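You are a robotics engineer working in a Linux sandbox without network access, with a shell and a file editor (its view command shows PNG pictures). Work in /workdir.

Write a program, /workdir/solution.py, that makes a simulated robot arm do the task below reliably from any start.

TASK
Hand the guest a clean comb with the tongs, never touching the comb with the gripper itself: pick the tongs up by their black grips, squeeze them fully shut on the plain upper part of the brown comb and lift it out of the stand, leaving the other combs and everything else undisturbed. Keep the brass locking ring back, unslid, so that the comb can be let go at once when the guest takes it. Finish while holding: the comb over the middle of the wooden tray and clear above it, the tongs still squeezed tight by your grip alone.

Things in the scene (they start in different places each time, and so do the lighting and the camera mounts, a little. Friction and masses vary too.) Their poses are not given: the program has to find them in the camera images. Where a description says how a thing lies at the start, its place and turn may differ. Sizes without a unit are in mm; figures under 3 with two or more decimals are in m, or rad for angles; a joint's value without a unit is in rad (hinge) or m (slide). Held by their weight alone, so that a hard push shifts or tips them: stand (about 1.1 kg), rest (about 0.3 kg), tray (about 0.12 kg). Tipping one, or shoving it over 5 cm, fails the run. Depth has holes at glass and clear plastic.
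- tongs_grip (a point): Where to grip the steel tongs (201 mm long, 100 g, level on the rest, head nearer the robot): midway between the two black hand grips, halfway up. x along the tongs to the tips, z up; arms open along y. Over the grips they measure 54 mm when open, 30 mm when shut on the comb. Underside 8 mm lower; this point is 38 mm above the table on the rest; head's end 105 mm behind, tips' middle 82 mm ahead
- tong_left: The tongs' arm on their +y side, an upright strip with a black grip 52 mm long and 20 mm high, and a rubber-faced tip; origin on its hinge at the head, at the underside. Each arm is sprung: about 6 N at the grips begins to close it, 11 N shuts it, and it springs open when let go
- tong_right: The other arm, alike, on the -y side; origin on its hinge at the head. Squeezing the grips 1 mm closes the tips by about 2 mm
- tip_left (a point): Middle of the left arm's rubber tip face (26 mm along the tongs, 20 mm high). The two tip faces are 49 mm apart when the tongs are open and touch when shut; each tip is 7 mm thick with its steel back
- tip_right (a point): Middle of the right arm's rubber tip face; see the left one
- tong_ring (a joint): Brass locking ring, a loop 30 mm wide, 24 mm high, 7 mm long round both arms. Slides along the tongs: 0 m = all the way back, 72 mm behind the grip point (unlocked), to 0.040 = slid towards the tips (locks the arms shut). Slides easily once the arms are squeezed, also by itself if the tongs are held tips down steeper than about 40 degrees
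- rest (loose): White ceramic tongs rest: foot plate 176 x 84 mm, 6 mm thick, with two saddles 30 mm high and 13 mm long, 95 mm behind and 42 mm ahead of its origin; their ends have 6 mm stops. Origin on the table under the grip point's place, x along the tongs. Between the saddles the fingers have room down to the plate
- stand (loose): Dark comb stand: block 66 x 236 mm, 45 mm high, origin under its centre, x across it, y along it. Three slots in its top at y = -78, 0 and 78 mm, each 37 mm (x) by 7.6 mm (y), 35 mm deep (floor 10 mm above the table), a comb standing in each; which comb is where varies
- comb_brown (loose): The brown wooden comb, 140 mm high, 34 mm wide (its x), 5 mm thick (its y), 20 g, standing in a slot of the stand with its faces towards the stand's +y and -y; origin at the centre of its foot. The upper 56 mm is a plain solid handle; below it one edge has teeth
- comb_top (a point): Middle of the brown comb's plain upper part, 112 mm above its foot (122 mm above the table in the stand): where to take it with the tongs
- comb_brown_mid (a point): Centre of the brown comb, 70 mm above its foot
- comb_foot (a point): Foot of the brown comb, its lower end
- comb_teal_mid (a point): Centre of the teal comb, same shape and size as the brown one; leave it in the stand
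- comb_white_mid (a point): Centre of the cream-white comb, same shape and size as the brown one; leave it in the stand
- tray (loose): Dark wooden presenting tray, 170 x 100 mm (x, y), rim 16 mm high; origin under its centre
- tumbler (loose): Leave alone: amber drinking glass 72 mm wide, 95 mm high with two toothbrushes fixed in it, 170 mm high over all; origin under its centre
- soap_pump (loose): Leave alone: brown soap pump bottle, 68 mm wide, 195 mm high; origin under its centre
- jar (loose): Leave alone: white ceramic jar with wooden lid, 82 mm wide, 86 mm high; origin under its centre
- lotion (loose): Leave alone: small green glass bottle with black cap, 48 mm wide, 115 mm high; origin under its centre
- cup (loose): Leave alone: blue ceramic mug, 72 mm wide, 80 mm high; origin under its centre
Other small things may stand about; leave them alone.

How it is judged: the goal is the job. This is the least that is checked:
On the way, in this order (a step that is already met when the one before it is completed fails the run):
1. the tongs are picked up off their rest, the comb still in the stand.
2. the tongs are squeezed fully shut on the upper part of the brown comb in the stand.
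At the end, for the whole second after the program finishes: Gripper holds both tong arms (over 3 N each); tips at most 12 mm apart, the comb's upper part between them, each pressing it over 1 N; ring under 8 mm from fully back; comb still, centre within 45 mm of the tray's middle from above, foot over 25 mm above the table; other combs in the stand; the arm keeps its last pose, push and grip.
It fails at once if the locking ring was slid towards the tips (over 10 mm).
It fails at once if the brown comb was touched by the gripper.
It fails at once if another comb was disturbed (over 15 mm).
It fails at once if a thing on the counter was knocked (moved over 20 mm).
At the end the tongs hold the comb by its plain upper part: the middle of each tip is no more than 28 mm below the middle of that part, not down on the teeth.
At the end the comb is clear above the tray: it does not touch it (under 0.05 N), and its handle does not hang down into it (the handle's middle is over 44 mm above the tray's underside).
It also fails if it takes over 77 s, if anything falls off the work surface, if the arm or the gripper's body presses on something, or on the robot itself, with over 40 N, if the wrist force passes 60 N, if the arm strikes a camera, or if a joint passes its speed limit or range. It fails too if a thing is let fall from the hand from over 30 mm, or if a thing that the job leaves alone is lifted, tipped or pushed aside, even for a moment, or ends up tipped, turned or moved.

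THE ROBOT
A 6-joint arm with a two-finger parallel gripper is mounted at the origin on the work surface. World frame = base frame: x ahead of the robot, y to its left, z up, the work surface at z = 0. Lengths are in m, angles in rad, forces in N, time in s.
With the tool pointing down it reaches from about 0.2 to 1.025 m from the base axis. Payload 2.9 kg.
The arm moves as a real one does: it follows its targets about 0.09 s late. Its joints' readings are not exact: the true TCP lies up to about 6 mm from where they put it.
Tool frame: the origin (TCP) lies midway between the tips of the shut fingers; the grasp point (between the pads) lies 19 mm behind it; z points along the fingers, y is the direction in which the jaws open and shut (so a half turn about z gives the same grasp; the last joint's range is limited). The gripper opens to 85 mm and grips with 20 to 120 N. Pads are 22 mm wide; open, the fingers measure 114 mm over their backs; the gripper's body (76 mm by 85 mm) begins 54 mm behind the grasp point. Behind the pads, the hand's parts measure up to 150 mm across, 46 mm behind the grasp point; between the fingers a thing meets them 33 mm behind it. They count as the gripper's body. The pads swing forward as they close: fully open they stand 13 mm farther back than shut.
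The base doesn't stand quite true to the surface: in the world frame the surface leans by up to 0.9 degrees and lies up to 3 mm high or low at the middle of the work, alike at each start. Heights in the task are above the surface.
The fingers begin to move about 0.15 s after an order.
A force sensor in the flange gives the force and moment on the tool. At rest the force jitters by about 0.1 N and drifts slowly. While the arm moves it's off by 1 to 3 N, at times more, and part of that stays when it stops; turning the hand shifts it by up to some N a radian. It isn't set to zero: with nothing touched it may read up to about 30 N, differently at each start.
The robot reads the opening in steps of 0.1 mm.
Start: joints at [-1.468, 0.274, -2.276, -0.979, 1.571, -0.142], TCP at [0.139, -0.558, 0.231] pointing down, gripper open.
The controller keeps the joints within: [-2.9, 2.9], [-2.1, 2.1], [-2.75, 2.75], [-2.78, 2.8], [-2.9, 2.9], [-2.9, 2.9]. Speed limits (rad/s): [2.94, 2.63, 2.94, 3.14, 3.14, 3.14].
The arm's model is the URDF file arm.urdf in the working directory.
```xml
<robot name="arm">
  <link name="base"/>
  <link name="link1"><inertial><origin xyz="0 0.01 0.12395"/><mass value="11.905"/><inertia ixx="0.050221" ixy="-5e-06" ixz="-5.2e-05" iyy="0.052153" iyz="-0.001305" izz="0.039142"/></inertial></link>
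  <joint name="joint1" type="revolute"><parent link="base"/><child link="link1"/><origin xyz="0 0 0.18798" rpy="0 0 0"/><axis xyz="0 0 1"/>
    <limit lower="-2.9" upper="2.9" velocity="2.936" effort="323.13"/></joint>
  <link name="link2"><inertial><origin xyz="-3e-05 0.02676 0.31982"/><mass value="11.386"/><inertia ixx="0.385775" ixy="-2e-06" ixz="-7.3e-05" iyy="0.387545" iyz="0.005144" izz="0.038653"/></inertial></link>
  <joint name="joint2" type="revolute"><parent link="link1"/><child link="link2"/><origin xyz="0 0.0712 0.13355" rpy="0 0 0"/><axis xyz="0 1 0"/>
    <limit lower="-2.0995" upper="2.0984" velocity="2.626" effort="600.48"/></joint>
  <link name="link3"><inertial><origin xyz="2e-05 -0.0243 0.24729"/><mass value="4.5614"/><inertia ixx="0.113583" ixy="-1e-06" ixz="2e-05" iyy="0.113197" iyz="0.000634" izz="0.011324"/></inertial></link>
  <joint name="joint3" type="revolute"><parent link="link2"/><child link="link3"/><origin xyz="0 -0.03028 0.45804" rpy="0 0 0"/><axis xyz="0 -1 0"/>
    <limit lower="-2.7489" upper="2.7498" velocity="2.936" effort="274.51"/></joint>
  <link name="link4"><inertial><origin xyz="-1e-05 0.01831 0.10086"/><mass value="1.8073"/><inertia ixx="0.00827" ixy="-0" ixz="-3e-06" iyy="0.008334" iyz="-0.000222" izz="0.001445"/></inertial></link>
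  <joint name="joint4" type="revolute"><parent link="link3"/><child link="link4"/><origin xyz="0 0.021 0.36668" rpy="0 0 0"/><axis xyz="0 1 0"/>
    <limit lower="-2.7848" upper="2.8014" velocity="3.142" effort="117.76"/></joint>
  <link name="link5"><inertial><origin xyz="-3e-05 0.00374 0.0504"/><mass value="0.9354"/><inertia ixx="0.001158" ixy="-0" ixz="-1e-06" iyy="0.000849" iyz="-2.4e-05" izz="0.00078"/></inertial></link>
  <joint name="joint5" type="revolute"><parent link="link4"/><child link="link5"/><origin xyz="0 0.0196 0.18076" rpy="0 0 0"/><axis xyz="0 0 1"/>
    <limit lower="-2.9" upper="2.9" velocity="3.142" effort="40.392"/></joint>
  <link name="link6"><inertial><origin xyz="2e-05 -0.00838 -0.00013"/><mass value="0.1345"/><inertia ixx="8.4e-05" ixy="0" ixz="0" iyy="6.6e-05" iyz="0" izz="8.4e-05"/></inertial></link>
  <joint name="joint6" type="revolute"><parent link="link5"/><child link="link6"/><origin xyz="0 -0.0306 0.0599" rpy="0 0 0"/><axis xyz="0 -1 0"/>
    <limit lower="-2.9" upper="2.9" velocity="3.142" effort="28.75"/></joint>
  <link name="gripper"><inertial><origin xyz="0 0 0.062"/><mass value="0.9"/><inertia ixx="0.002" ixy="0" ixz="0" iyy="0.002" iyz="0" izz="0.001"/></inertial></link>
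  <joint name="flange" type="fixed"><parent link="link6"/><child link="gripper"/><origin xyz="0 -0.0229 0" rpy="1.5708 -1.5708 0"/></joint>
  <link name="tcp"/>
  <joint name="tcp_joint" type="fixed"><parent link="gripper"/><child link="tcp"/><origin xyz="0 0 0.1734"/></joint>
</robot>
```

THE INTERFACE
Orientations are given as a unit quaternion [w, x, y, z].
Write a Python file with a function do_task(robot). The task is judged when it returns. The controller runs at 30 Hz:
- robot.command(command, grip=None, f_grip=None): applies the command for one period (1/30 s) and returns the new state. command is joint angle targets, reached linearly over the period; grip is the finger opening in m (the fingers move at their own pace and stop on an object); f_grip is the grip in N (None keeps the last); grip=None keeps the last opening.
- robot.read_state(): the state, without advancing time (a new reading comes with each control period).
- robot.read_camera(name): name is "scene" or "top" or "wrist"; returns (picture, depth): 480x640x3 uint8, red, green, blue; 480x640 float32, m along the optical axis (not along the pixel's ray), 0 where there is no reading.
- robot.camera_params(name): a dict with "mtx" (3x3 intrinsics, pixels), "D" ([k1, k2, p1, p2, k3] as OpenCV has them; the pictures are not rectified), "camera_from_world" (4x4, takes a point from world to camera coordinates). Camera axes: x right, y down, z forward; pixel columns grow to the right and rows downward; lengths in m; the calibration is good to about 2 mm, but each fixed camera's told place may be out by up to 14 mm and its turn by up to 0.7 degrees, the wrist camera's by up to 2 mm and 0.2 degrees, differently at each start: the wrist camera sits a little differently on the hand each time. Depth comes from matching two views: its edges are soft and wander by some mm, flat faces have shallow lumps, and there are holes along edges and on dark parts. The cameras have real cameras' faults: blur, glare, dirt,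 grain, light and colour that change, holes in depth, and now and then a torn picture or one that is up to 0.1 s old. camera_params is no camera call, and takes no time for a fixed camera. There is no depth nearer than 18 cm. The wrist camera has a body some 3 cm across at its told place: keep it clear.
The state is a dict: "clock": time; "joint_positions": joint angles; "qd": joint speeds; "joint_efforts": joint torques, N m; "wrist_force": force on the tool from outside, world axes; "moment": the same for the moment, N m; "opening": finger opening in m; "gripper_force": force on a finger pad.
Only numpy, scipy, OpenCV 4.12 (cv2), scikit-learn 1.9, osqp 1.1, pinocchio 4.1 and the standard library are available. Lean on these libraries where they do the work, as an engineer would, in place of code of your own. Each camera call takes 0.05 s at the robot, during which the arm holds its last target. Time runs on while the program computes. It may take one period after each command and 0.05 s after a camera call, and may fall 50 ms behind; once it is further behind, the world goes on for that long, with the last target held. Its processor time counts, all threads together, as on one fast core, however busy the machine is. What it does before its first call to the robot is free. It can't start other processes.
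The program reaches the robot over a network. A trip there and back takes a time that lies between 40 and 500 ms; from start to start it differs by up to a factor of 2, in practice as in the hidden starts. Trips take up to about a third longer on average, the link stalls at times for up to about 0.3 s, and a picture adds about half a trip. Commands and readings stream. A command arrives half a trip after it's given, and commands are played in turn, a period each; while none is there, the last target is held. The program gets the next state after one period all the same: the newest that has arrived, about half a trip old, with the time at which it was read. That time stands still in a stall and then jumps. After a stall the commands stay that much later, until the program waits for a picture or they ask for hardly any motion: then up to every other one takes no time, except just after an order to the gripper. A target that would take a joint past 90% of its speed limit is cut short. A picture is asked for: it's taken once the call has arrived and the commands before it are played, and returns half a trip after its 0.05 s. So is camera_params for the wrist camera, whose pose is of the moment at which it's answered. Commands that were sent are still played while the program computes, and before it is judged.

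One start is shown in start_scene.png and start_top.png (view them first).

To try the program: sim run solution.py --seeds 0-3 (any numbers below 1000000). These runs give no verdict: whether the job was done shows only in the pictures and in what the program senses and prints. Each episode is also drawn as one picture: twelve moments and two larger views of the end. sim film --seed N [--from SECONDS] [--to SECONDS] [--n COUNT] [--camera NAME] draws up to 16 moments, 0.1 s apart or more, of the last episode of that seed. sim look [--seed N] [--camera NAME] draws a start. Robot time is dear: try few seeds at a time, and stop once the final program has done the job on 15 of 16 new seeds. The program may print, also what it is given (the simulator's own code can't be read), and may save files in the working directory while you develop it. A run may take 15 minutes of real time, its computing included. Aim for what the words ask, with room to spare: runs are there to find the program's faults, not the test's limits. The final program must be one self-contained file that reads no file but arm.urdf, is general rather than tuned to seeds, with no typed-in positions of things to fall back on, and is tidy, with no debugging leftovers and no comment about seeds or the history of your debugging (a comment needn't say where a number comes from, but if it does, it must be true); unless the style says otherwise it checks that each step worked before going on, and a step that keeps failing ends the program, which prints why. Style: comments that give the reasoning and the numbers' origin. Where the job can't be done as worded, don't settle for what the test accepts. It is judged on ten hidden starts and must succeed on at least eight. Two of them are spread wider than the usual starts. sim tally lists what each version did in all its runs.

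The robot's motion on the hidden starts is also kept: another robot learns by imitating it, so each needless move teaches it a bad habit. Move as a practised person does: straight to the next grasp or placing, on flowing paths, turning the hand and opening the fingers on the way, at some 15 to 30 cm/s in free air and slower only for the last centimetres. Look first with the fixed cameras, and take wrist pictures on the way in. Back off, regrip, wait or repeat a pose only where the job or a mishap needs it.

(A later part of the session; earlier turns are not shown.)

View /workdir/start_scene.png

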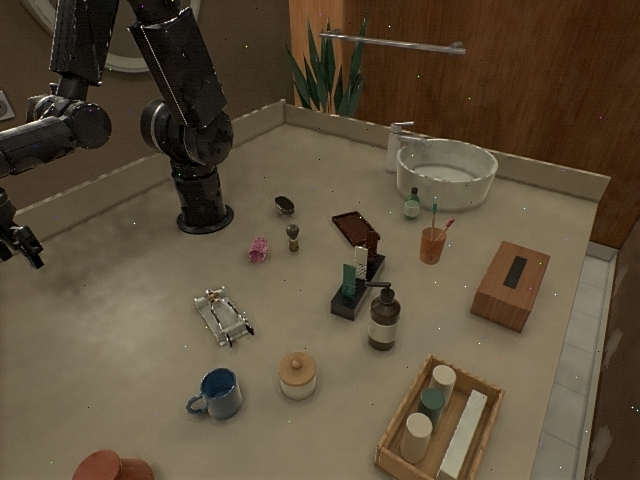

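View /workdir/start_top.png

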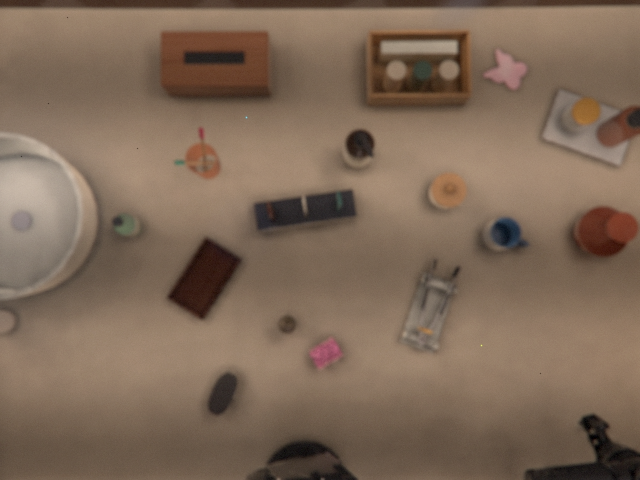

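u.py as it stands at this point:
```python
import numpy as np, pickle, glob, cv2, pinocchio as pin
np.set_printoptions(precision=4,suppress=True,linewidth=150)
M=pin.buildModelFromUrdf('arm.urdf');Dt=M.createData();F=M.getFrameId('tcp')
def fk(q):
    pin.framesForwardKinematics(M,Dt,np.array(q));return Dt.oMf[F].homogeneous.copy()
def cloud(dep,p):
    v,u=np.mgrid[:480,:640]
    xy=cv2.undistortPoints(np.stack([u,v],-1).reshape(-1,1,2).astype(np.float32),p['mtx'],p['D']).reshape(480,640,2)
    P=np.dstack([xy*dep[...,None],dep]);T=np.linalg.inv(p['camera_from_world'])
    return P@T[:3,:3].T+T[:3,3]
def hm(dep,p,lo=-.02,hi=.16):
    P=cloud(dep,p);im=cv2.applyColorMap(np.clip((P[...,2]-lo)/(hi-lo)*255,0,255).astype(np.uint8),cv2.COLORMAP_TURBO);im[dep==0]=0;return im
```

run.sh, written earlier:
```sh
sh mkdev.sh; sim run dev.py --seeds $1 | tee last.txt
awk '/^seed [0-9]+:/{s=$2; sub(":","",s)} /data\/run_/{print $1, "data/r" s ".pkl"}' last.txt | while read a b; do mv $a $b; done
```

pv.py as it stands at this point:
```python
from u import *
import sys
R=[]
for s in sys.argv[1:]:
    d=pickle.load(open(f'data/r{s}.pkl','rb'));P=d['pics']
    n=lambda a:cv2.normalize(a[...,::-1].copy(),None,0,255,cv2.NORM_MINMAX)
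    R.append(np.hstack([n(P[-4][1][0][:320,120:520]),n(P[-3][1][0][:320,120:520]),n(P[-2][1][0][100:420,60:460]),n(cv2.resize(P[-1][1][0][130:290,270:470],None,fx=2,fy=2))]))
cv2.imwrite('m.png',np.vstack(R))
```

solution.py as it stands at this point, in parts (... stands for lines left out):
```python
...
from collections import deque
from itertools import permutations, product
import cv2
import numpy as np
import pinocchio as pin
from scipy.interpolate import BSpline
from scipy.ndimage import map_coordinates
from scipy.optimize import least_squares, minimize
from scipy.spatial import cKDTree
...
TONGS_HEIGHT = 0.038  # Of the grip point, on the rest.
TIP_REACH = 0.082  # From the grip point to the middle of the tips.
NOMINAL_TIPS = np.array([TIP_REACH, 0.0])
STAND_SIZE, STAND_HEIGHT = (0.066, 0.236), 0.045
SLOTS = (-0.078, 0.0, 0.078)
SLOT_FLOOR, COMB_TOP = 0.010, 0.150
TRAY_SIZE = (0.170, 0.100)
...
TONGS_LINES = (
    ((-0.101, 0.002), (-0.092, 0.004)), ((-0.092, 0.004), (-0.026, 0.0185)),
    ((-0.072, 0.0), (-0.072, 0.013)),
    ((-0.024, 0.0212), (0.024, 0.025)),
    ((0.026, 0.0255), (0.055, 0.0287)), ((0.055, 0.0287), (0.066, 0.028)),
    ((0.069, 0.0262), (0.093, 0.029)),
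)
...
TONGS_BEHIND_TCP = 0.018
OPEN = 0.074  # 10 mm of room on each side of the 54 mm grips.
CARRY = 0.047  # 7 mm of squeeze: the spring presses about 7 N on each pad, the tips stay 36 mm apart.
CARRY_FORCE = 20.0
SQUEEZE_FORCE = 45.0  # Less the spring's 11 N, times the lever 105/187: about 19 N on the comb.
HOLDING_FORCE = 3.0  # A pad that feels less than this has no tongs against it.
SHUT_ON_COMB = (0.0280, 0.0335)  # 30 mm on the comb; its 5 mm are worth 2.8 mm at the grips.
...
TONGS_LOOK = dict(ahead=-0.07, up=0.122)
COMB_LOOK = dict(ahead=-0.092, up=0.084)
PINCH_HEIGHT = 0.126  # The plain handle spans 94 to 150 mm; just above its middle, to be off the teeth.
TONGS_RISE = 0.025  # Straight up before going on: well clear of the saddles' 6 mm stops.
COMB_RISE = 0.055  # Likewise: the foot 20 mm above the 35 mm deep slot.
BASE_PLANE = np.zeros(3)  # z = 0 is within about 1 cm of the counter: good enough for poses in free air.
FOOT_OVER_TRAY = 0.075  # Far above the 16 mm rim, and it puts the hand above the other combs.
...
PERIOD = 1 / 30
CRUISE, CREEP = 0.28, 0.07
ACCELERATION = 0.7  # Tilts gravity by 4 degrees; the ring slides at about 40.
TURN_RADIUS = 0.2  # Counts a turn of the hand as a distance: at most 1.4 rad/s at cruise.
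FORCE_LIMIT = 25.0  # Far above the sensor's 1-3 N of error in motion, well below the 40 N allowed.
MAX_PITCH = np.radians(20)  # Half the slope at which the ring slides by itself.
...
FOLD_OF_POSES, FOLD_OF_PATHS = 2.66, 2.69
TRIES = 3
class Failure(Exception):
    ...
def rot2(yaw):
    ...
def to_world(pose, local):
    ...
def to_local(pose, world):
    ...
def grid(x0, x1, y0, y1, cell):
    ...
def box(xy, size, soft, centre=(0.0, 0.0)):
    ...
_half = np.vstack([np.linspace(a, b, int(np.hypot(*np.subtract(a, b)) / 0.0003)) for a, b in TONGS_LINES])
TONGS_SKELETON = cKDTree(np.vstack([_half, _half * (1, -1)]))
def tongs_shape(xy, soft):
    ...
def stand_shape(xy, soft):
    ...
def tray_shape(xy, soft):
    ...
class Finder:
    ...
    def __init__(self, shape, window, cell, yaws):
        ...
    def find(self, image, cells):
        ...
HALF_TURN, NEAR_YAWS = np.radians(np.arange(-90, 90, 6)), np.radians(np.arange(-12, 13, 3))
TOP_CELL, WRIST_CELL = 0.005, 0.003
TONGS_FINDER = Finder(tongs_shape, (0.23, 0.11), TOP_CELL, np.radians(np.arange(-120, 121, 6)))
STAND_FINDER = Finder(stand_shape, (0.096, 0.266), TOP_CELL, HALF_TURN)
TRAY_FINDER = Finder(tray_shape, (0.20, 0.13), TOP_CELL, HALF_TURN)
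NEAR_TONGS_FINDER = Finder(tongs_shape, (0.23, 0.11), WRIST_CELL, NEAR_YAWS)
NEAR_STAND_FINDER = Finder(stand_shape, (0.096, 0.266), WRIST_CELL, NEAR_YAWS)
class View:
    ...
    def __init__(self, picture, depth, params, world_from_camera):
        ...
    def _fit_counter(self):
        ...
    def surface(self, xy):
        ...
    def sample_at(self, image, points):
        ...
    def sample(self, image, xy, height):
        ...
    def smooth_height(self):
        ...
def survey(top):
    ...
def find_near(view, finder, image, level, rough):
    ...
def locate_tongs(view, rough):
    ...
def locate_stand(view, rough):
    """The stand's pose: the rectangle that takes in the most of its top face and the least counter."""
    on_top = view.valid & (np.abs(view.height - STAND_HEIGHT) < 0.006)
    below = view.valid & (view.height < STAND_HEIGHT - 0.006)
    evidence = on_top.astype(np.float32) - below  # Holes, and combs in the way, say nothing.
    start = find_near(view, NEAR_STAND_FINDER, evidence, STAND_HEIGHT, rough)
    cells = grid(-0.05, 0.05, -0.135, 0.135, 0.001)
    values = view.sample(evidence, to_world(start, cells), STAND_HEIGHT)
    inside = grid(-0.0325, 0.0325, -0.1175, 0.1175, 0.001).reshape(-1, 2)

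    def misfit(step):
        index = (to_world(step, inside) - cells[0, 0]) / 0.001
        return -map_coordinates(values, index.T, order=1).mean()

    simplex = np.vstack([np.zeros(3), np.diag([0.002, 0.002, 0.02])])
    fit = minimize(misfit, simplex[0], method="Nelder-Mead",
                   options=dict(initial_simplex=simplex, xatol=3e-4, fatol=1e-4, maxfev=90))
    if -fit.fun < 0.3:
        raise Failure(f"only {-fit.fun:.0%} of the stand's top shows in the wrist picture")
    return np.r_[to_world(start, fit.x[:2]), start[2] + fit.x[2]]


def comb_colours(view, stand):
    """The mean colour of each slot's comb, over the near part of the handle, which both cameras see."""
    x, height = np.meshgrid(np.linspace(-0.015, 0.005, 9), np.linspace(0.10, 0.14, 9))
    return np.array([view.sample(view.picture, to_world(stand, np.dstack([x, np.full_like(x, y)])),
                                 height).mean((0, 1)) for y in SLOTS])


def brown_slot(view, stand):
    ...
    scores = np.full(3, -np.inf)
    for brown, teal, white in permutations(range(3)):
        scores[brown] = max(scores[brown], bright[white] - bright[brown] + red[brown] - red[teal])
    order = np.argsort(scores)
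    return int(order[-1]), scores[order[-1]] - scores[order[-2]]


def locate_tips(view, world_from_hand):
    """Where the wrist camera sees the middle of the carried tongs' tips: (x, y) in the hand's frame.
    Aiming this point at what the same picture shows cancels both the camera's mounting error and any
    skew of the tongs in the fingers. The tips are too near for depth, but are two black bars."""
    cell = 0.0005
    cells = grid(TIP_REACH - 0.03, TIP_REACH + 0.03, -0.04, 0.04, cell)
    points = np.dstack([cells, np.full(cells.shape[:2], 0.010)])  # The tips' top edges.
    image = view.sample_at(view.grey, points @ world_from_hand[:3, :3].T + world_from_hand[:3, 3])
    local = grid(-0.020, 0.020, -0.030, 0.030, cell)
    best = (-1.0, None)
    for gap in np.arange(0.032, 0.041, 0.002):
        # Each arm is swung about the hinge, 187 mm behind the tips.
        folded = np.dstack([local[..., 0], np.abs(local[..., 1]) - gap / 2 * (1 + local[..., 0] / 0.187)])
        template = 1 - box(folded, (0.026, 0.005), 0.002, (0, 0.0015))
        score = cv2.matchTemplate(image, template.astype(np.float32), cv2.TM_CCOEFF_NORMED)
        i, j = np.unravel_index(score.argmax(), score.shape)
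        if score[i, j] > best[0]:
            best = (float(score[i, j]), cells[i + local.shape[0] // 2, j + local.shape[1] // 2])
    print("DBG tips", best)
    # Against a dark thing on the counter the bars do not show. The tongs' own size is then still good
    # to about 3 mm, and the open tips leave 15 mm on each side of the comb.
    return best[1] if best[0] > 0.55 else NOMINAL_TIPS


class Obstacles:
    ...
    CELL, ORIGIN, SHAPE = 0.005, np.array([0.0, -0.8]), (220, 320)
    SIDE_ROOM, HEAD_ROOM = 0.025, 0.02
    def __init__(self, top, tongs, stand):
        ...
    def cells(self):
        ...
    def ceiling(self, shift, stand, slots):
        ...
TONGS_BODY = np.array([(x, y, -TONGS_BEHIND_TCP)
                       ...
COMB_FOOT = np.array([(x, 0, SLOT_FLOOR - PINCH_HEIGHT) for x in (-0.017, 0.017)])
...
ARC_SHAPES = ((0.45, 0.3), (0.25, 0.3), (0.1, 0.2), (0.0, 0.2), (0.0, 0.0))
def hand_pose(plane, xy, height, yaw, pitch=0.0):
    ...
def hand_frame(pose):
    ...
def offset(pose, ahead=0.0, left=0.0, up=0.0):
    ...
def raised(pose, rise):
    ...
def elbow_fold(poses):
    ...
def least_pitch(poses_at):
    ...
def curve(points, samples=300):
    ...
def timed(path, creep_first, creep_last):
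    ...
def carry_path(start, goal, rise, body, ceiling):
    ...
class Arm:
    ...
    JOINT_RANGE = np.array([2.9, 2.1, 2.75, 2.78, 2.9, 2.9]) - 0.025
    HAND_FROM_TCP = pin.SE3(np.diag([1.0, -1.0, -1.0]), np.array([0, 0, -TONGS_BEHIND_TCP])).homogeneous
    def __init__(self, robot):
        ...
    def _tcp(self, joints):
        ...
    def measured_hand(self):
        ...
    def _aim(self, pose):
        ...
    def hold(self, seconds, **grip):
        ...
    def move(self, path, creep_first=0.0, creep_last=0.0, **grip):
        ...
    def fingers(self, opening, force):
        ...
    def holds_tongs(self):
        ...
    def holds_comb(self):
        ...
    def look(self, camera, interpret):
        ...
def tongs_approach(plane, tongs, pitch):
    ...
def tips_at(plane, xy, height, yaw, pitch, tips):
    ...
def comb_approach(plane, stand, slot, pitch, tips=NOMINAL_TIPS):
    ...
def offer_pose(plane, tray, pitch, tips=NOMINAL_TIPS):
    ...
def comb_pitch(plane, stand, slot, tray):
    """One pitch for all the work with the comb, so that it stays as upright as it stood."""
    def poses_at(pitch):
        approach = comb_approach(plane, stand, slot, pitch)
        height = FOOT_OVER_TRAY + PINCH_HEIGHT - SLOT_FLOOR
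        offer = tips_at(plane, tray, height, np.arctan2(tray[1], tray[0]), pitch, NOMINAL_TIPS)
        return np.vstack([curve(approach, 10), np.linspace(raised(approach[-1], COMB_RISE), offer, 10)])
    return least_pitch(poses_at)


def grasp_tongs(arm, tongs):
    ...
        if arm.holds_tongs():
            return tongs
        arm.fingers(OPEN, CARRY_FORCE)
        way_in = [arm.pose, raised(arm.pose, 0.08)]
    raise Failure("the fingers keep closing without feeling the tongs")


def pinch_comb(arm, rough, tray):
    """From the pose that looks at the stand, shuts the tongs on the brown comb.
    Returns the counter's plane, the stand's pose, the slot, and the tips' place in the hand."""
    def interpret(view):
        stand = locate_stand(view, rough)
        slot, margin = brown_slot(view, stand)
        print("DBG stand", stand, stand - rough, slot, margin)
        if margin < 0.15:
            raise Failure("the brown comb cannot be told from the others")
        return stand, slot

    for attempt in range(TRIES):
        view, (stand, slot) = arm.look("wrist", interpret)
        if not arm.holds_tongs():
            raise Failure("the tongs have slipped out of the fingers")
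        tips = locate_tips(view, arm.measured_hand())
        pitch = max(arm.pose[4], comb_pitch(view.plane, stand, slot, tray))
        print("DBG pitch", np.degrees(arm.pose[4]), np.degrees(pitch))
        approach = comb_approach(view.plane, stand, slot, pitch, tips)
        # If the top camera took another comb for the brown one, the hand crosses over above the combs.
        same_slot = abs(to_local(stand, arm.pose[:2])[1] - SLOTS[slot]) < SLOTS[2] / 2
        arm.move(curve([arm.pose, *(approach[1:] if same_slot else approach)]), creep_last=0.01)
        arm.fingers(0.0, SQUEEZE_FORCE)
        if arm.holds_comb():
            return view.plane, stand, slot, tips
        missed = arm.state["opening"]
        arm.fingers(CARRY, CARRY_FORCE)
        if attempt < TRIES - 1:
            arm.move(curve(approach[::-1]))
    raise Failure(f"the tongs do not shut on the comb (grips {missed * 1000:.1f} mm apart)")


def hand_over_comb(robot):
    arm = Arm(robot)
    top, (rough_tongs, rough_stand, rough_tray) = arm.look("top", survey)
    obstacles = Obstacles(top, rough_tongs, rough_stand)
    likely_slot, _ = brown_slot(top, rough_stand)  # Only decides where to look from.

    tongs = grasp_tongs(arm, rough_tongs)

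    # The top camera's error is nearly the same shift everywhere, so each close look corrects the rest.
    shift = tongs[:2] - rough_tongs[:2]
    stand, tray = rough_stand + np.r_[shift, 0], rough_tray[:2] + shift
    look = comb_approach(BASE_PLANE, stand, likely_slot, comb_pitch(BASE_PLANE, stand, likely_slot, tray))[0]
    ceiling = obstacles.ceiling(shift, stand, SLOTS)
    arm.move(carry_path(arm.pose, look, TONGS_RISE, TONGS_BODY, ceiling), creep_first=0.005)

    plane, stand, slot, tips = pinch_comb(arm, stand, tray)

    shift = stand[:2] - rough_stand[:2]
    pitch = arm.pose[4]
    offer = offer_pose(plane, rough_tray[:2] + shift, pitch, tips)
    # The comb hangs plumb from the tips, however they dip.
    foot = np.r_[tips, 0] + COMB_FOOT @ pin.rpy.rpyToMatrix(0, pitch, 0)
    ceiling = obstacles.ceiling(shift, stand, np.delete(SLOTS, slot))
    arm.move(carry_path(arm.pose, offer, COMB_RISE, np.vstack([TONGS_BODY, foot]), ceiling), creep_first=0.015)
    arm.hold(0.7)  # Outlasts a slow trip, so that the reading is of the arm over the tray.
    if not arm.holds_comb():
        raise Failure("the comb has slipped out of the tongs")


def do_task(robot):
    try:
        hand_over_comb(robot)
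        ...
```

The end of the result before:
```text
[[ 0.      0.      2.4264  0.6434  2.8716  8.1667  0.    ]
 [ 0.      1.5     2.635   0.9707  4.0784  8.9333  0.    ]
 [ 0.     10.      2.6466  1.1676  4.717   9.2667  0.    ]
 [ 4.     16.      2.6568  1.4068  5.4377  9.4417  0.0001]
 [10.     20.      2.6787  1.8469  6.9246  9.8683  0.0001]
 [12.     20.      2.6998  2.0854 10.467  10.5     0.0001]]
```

```bash
cd /workdir; sh run.sh 1-3; sh run.sh 107; python3 pv.py 1 2 3 107
```

View /workdir/m.png

```text
seed 1: ran (16.82 s, 0.42 s of it while the program computed)
  peaks (forces smoothed over 0.04 s; joint_speed as a share of its limit): {'wrist_N': 13.5, 'joint_speed': 0.41}
  printed:
    DBG stand [0.49451877 0.09505687 0.46607324] [-0.00588976  0.00345573  0.04719422] 0 0.5589966773986816
    DBG tips (0.8116745948791504, array([0.081, 0.004]))
    DBG pitch 10.0 10.0
    Holding the brown comb over the tray.
    data/run_9188831_613.pkl
seed 2: ran (16.38 s, 0.58 s of it while the program computed)
  peaks (forces smoothed over 0.04 s; joint_speed as a share of its limit): {'wrist_N': 12.11, 'joint_speed': 0.39}
  printed:
    DBG stand [ 0.52850502 -0.07821391 -0.57598734] [0.00348407 0.000514   0.05233119] 1 0.5206365585327148
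    DBG tips (0.614554762840271, array([0.08  , 0.0015]))
    DBG pitch 10.0 10.0
    Holding the brown comb over the tray.
    data/run_9188778_640.pkl
seed 3: ran (16.26 s, 0.5 s of it while the program computed)
  peaks (forces smoothed over 0.04 s; joint_speed as a share of its limit): {'wrist_N': 14.43, 'joint_speed': 0.4}
  printed:
    DBG stand [ 0.51732513 -0.07994411  0.09184351] [ 0.00033877  0.00150566 -0.01287624] 0 1.3702607154846191
    DBG tips (0.8858446478843689, array([0.0805, 0.002 ]))
    DBG pitch 8.0 8.0
    Holding the brown comb over the tray.
    data/run_9190816_578.pkl
seed 1 drawn, picture: /workdir/pics/film_20_1.png
seed 2 drawn, picture: /workdir/pics/film_20_2.png
seed 3 drawn, picture: /workdir/pics/film_20_3.png
3 run
seed 107: ran (15.22 s, 0.48 s of it while the program computed)
  peaks (forces smoothed over 0.04 s; joint_speed as a share of its limit): {'wrist_N': 13.95, 'joint_speed': 0.4}
  printed:
    DBG stand [ 0.67920882 -0.0468351   0.20928797] [-0.00374753  0.00082418 -0.00015154] 1 2.238804817199707
    DBG tips (0.915454626083374, array([0.082 , 0.0015]))
    DBG pitch 12.000000000000002 12.000000000000002
    Holding the brown comb over the tray.
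    data/run_9234199_804.pkl
seed 107 drawn, picture: /workdir/pics/film_21_107.png
1 run
```

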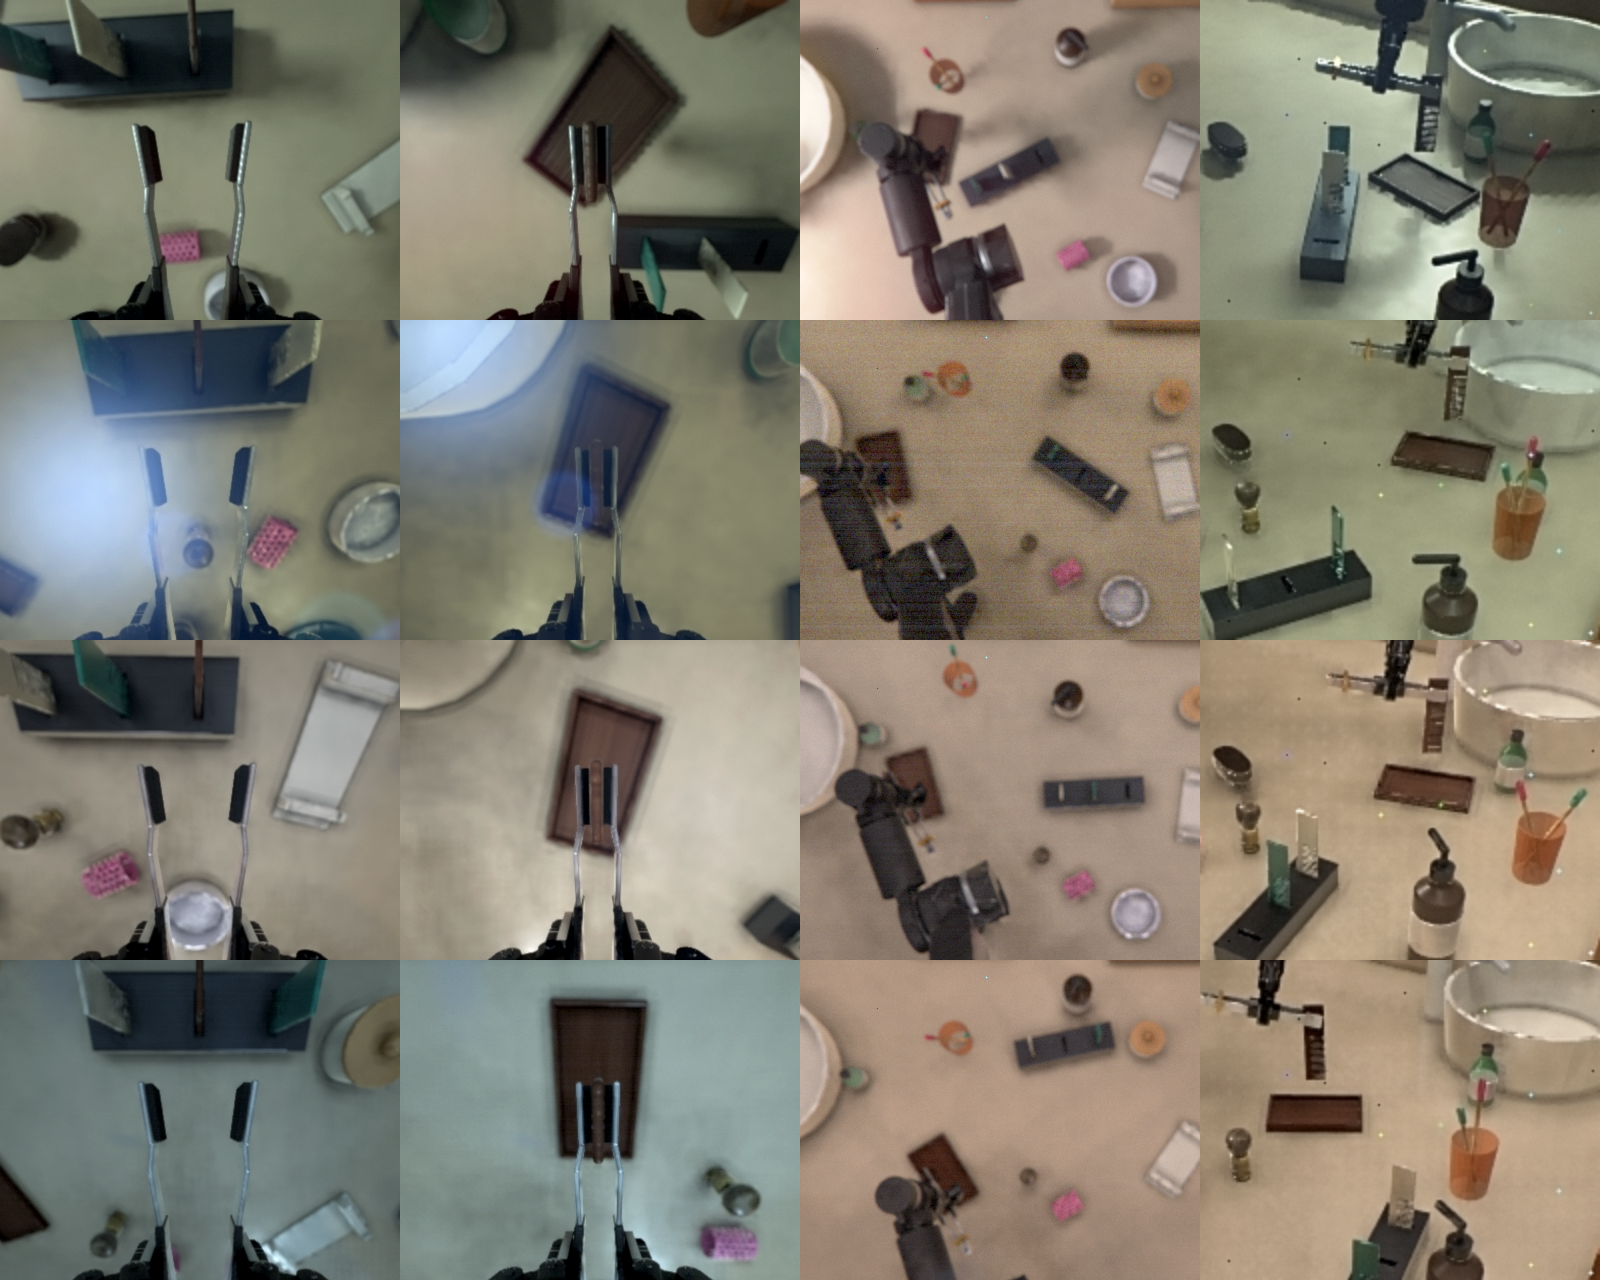

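```bash
cd /workdir; python3 - <<'E'
s=open('solution.py').read()
def rep(a,b):
    global s
    assert s.count(a)==1,a
    s=s.replace(a,b)
def between(a,b,new):
    global s
    i=s.index(a);j=s.index(b,i);s=s[:i]+new+s[j:]
between("def comb_colours","def locate_tips",'''def brown_scores(view, stand):
    """For each slot, how well the combs' colours fit its holding the brown one. The combs are only compared
    with each other, so the light drops out: white is the brightest, teal the greenest, brown red and dark."""
    x, height = np.meshgrid(np.linspace(-0.015, 0.005, 9), np.linspace(0.09, 0.135, 9))  # In both cameras' sight.
    patches = [view.sample(view.picture, to_world(stand, np.dstack([x, np.full_like(x, y)])), height) for y in SLOTS]
    colour = np.log(np.mean(patches, axis=(1, 2)) + 5)
    bright, red = colour.mean(1), 2 * (colour[:, 0] - colour[:, 1])
    scores = np.full(3, -np.inf)
    for brown, teal, white in permutations(range(3)):
        scores[brown] = max(scores[brown], bright[white] - bright[brown] + red[brown] - red[teal])
    return scores


''')
rep('''        slot, margin = brown_slot(view, stand)
        print("DBG stand", stand, stand - rough, slot, margin)
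        if margin < 0.15:
            raise Failure("the brown comb cannot be told from the others")
        return stand, slot
''','''        scores = top_scores + brown_scores(view, stand)  # Glare seldom spoils both cameras' pictures.
        print("DBG stand", (stand - rough).round(4), top_scores.round(2), (scores - top_scores).round(2))
        if np.diff(np.sort(scores))[-1] < 0.3:  # A clear picture alone gives a lead of 1 to 2.
            raise Failure("the brown comb cannot be told from the others")
        return stand, int(scores.argmax())
''')
rep("def pinch_comb(arm, rough, tray):","def pinch_comb(arm, rough, top_scores, tray):")
rep("pinch_comb(arm, stand, tray)","pinch_comb(arm, stand, top_scores, tray)")
rep("    likely_slot, _ = brown_slot(top, rough_stand)  # Only decides where to look from.\n","    top_scores = brown_scores(top, rough_stand)\n")
rep("    look = comb_approach(BASE_PLANE, stand, likely_slot, comb_pitch(BASE_PLANE, stand, likely_slot, tray))[0]",
"    slot = top_scores.argmax()\n    look = comb_approach(BASE_PLANE, stand, slot, comb_pitch(BASE_PLANE, stand, slot, tray))[0]")
open('solution.py','w').write(s)
E
cat > ev.py <<'E'
from u import *
import solution as S, sys
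from scipy.optimize import minimize
def refine(v,shape,win,pose,img,h):
    g=S.grid(-win[0]/2,win[0]/2,-win[1]/2,win[1]/2,.002);t=shape(g,.004);t=t-t.mean()
    return minimize(lambda p:-(v.sample(img,S.to_world(pose+p,g),h)*t).mean(),np.zeros(3),method='Nelder-Mead',options=dict(initial_simplex=np.vstack([np.zeros(3),np.diag([.004,.004,.04])]),xatol=1e-4)).x+pose
R=[]
for s in sys.argv[1:]:
    d=pickle.load(open(f'data/r{s}.pkl','rb'));P=d['pics'];L=d['log']
    mount=np.linalg.inv(d['par']['wrist']['camera_from_world']@fk(d['s0']['joint_positions']))
    def V(p):
        c=d['par'][p[0]];return S.View(*p[1],c,fk(p[2]['joint_positions'])@mount if p[0]=='wrist' else np.linalg.inv(c['camera_from_world']))
    t0,t1,w=V(P[0]),V(P[-2]),V(P[-3]);tg,st,tr=S.survey(t0)
    H=fk(P[-3][2]['joint_positions'])@np.linalg.inv(S.Arm.HAND_FROM_TCP);tip=(H@[.082,0,0,1])[:3]
    g=S.grid(-.16,.16,-.16,.16,.003);lum=np.log(w.grey+5)
    F=S.Finder(S.tray_shape,(.2,.13),.003,tr[2]+np.radians(np.arange(-6,7,2)));sc,p=F.find(-w.sample(lum,g+tip[:2],.016),g)
    a=refine(t0,S.stand_shape,(.096,.266),st,-np.log(t0.grey+5),.045);b=refine(t1,S.stand_shape,(.096,.266),st,-np.log(t1.grey+5),.045)
    k=[i for i,l in enumerate(L) if l[1].get('grip')==0.0][-1];f=np.array([l[2]['wrist_force'] for l in L]);f0=f[k+5]
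    ff=f[k+5:k+75]-f0;op=L[-1][2]
    print(s,'pics',len(P)-3,'tray off mm',(p[:2]*1e3).round(),'%.2f'%sc,'tip h %.0f'%((tip[2]-w.surface(tip))*1e3),'stand moved',((b-a)*1e3).round(1),'pinch/lift F lat %.1f z %.1f..%.1f'%(np.hypot(*ff[:,:2].T).max(),ff[:,2].min(),ff[:,2].max()),'op %.1f gf %.0f'%(op['opening']*1e3,op['gripper_force']),'q3 %.3f'%min(l[2]['joint_positions'][2] for l in L),'T %.1f'%op['clock'])
    n=lambda a:(a-a.mean())/a.std()
    R.append(np.clip(128+40*(n(cv2.GaussianBlur(t1.grey,(0,0),1))-n(cv2.GaussianBlur(t0.grey,(0,0),1))),0,255)[100:420,80:560])
while len(R)%4:R.append(R[0]*0)
cv2.imwrite('m2.png',np.vstack([np.hstack(R[i:i+4]) for i in range(0,len(R),4)]))
E
python3 ev.py 0 1 2 3 8 107
# ring test: greatest pitch forced, then a long hold and a close-up at the scene camera
python3 - <<'E'
s=open('solution.py').read()
s=s.replace("    return least_pitch(poses_at)","    return MAX_PITCH")
s=s.replace('''        raise Failure("the comb has slipped out of the tongs")
''','''        raise Failure("the comb has slipped out of the tongs")
    arm.hold(2)
    g=arm.pose.copy();g[:4]=[.72,-.52,.55,.55];m=(g+arm.pose)/2;m[2]=.55
    arm.move(curve([arm.pose,raised(arm.pose,.2),m,g]));arm.hold(.4)
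    im=robot.read_camera("scene");import pickle;pickle.dump((im,robot.camera_params("scene"),arm.measured_hand()),open("data/ring.pkl","wb"))
''')
open('ringtest.py','w').write(s)
E
python3 -c "
from u import *
d=pickle.load(open('data/r8.pkl','rb'));print(np.linalg.inv(d['par']['scene']['camera_from_world']))"
```

```text
0 pics 3 tray off mm [-10.   2.] 0.82 tip h 192 stand moved [0.4 0.3 0. ] pinch/lift F lat 7.7 z -2.5..5.3 op 30.6 gf 45 q3 -2.626 T 12.8
1 pics 3 tray off mm [2. 2.] 0.75 tip h 193 stand moved [-2.   2.4 -6.8] pinch/lift F lat 2.9 z -1.9..6.9 op 30.3 gf 44 q3 -2.650 T 13.9
2 pics 3 tray off mm [-7. -7.] 0.83 tip h 193 stand moved [ 0.3  0.5 -4.3] pinch/lift F lat 2.4 z -2.1..2.0 op 30.2 gf 44 q3 -2.636 T 14.1
3 pics 3 tray off mm [-4. -1.] 0.75 tip h 196 stand moved [-0.8  2.1 -7.3] pinch/lift F lat 3.4 z -2.9..5.2 op 30.1 gf 45 q3 -2.644 T 13.9
8 pics 3 tray off mm [-4. -1.] 0.81 tip h 191 stand moved [-0.3  0.3  5. ] pinch/lift F lat 3.8 z -1.7..6.2 op 30.3 gf 44 q3 -2.690 T 14.6
107 pics 3 tray off mm [-1.  2.] 0.79 tip h 196 stand moved [-1.1  1.2 -0.3] pinch/lift F lat 3.6 z -2.1..4.4 op 30.3 gf 44 q3 -2.666 T 12.9
[[ 0.8057  0.3709 -0.4618  1.0392]
 [ 0.5923 -0.5119  0.6222 -0.7149]
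 [-0.0056 -0.7749 -0.6321  0.7668]
 [ 0.      0.      0.      1.    ]]
[ WARN:0@5.330] global loadsave.cpp:1063 imwrite_ Unsupported depth image for selected encoder is fallbacked to CV_8U.
```

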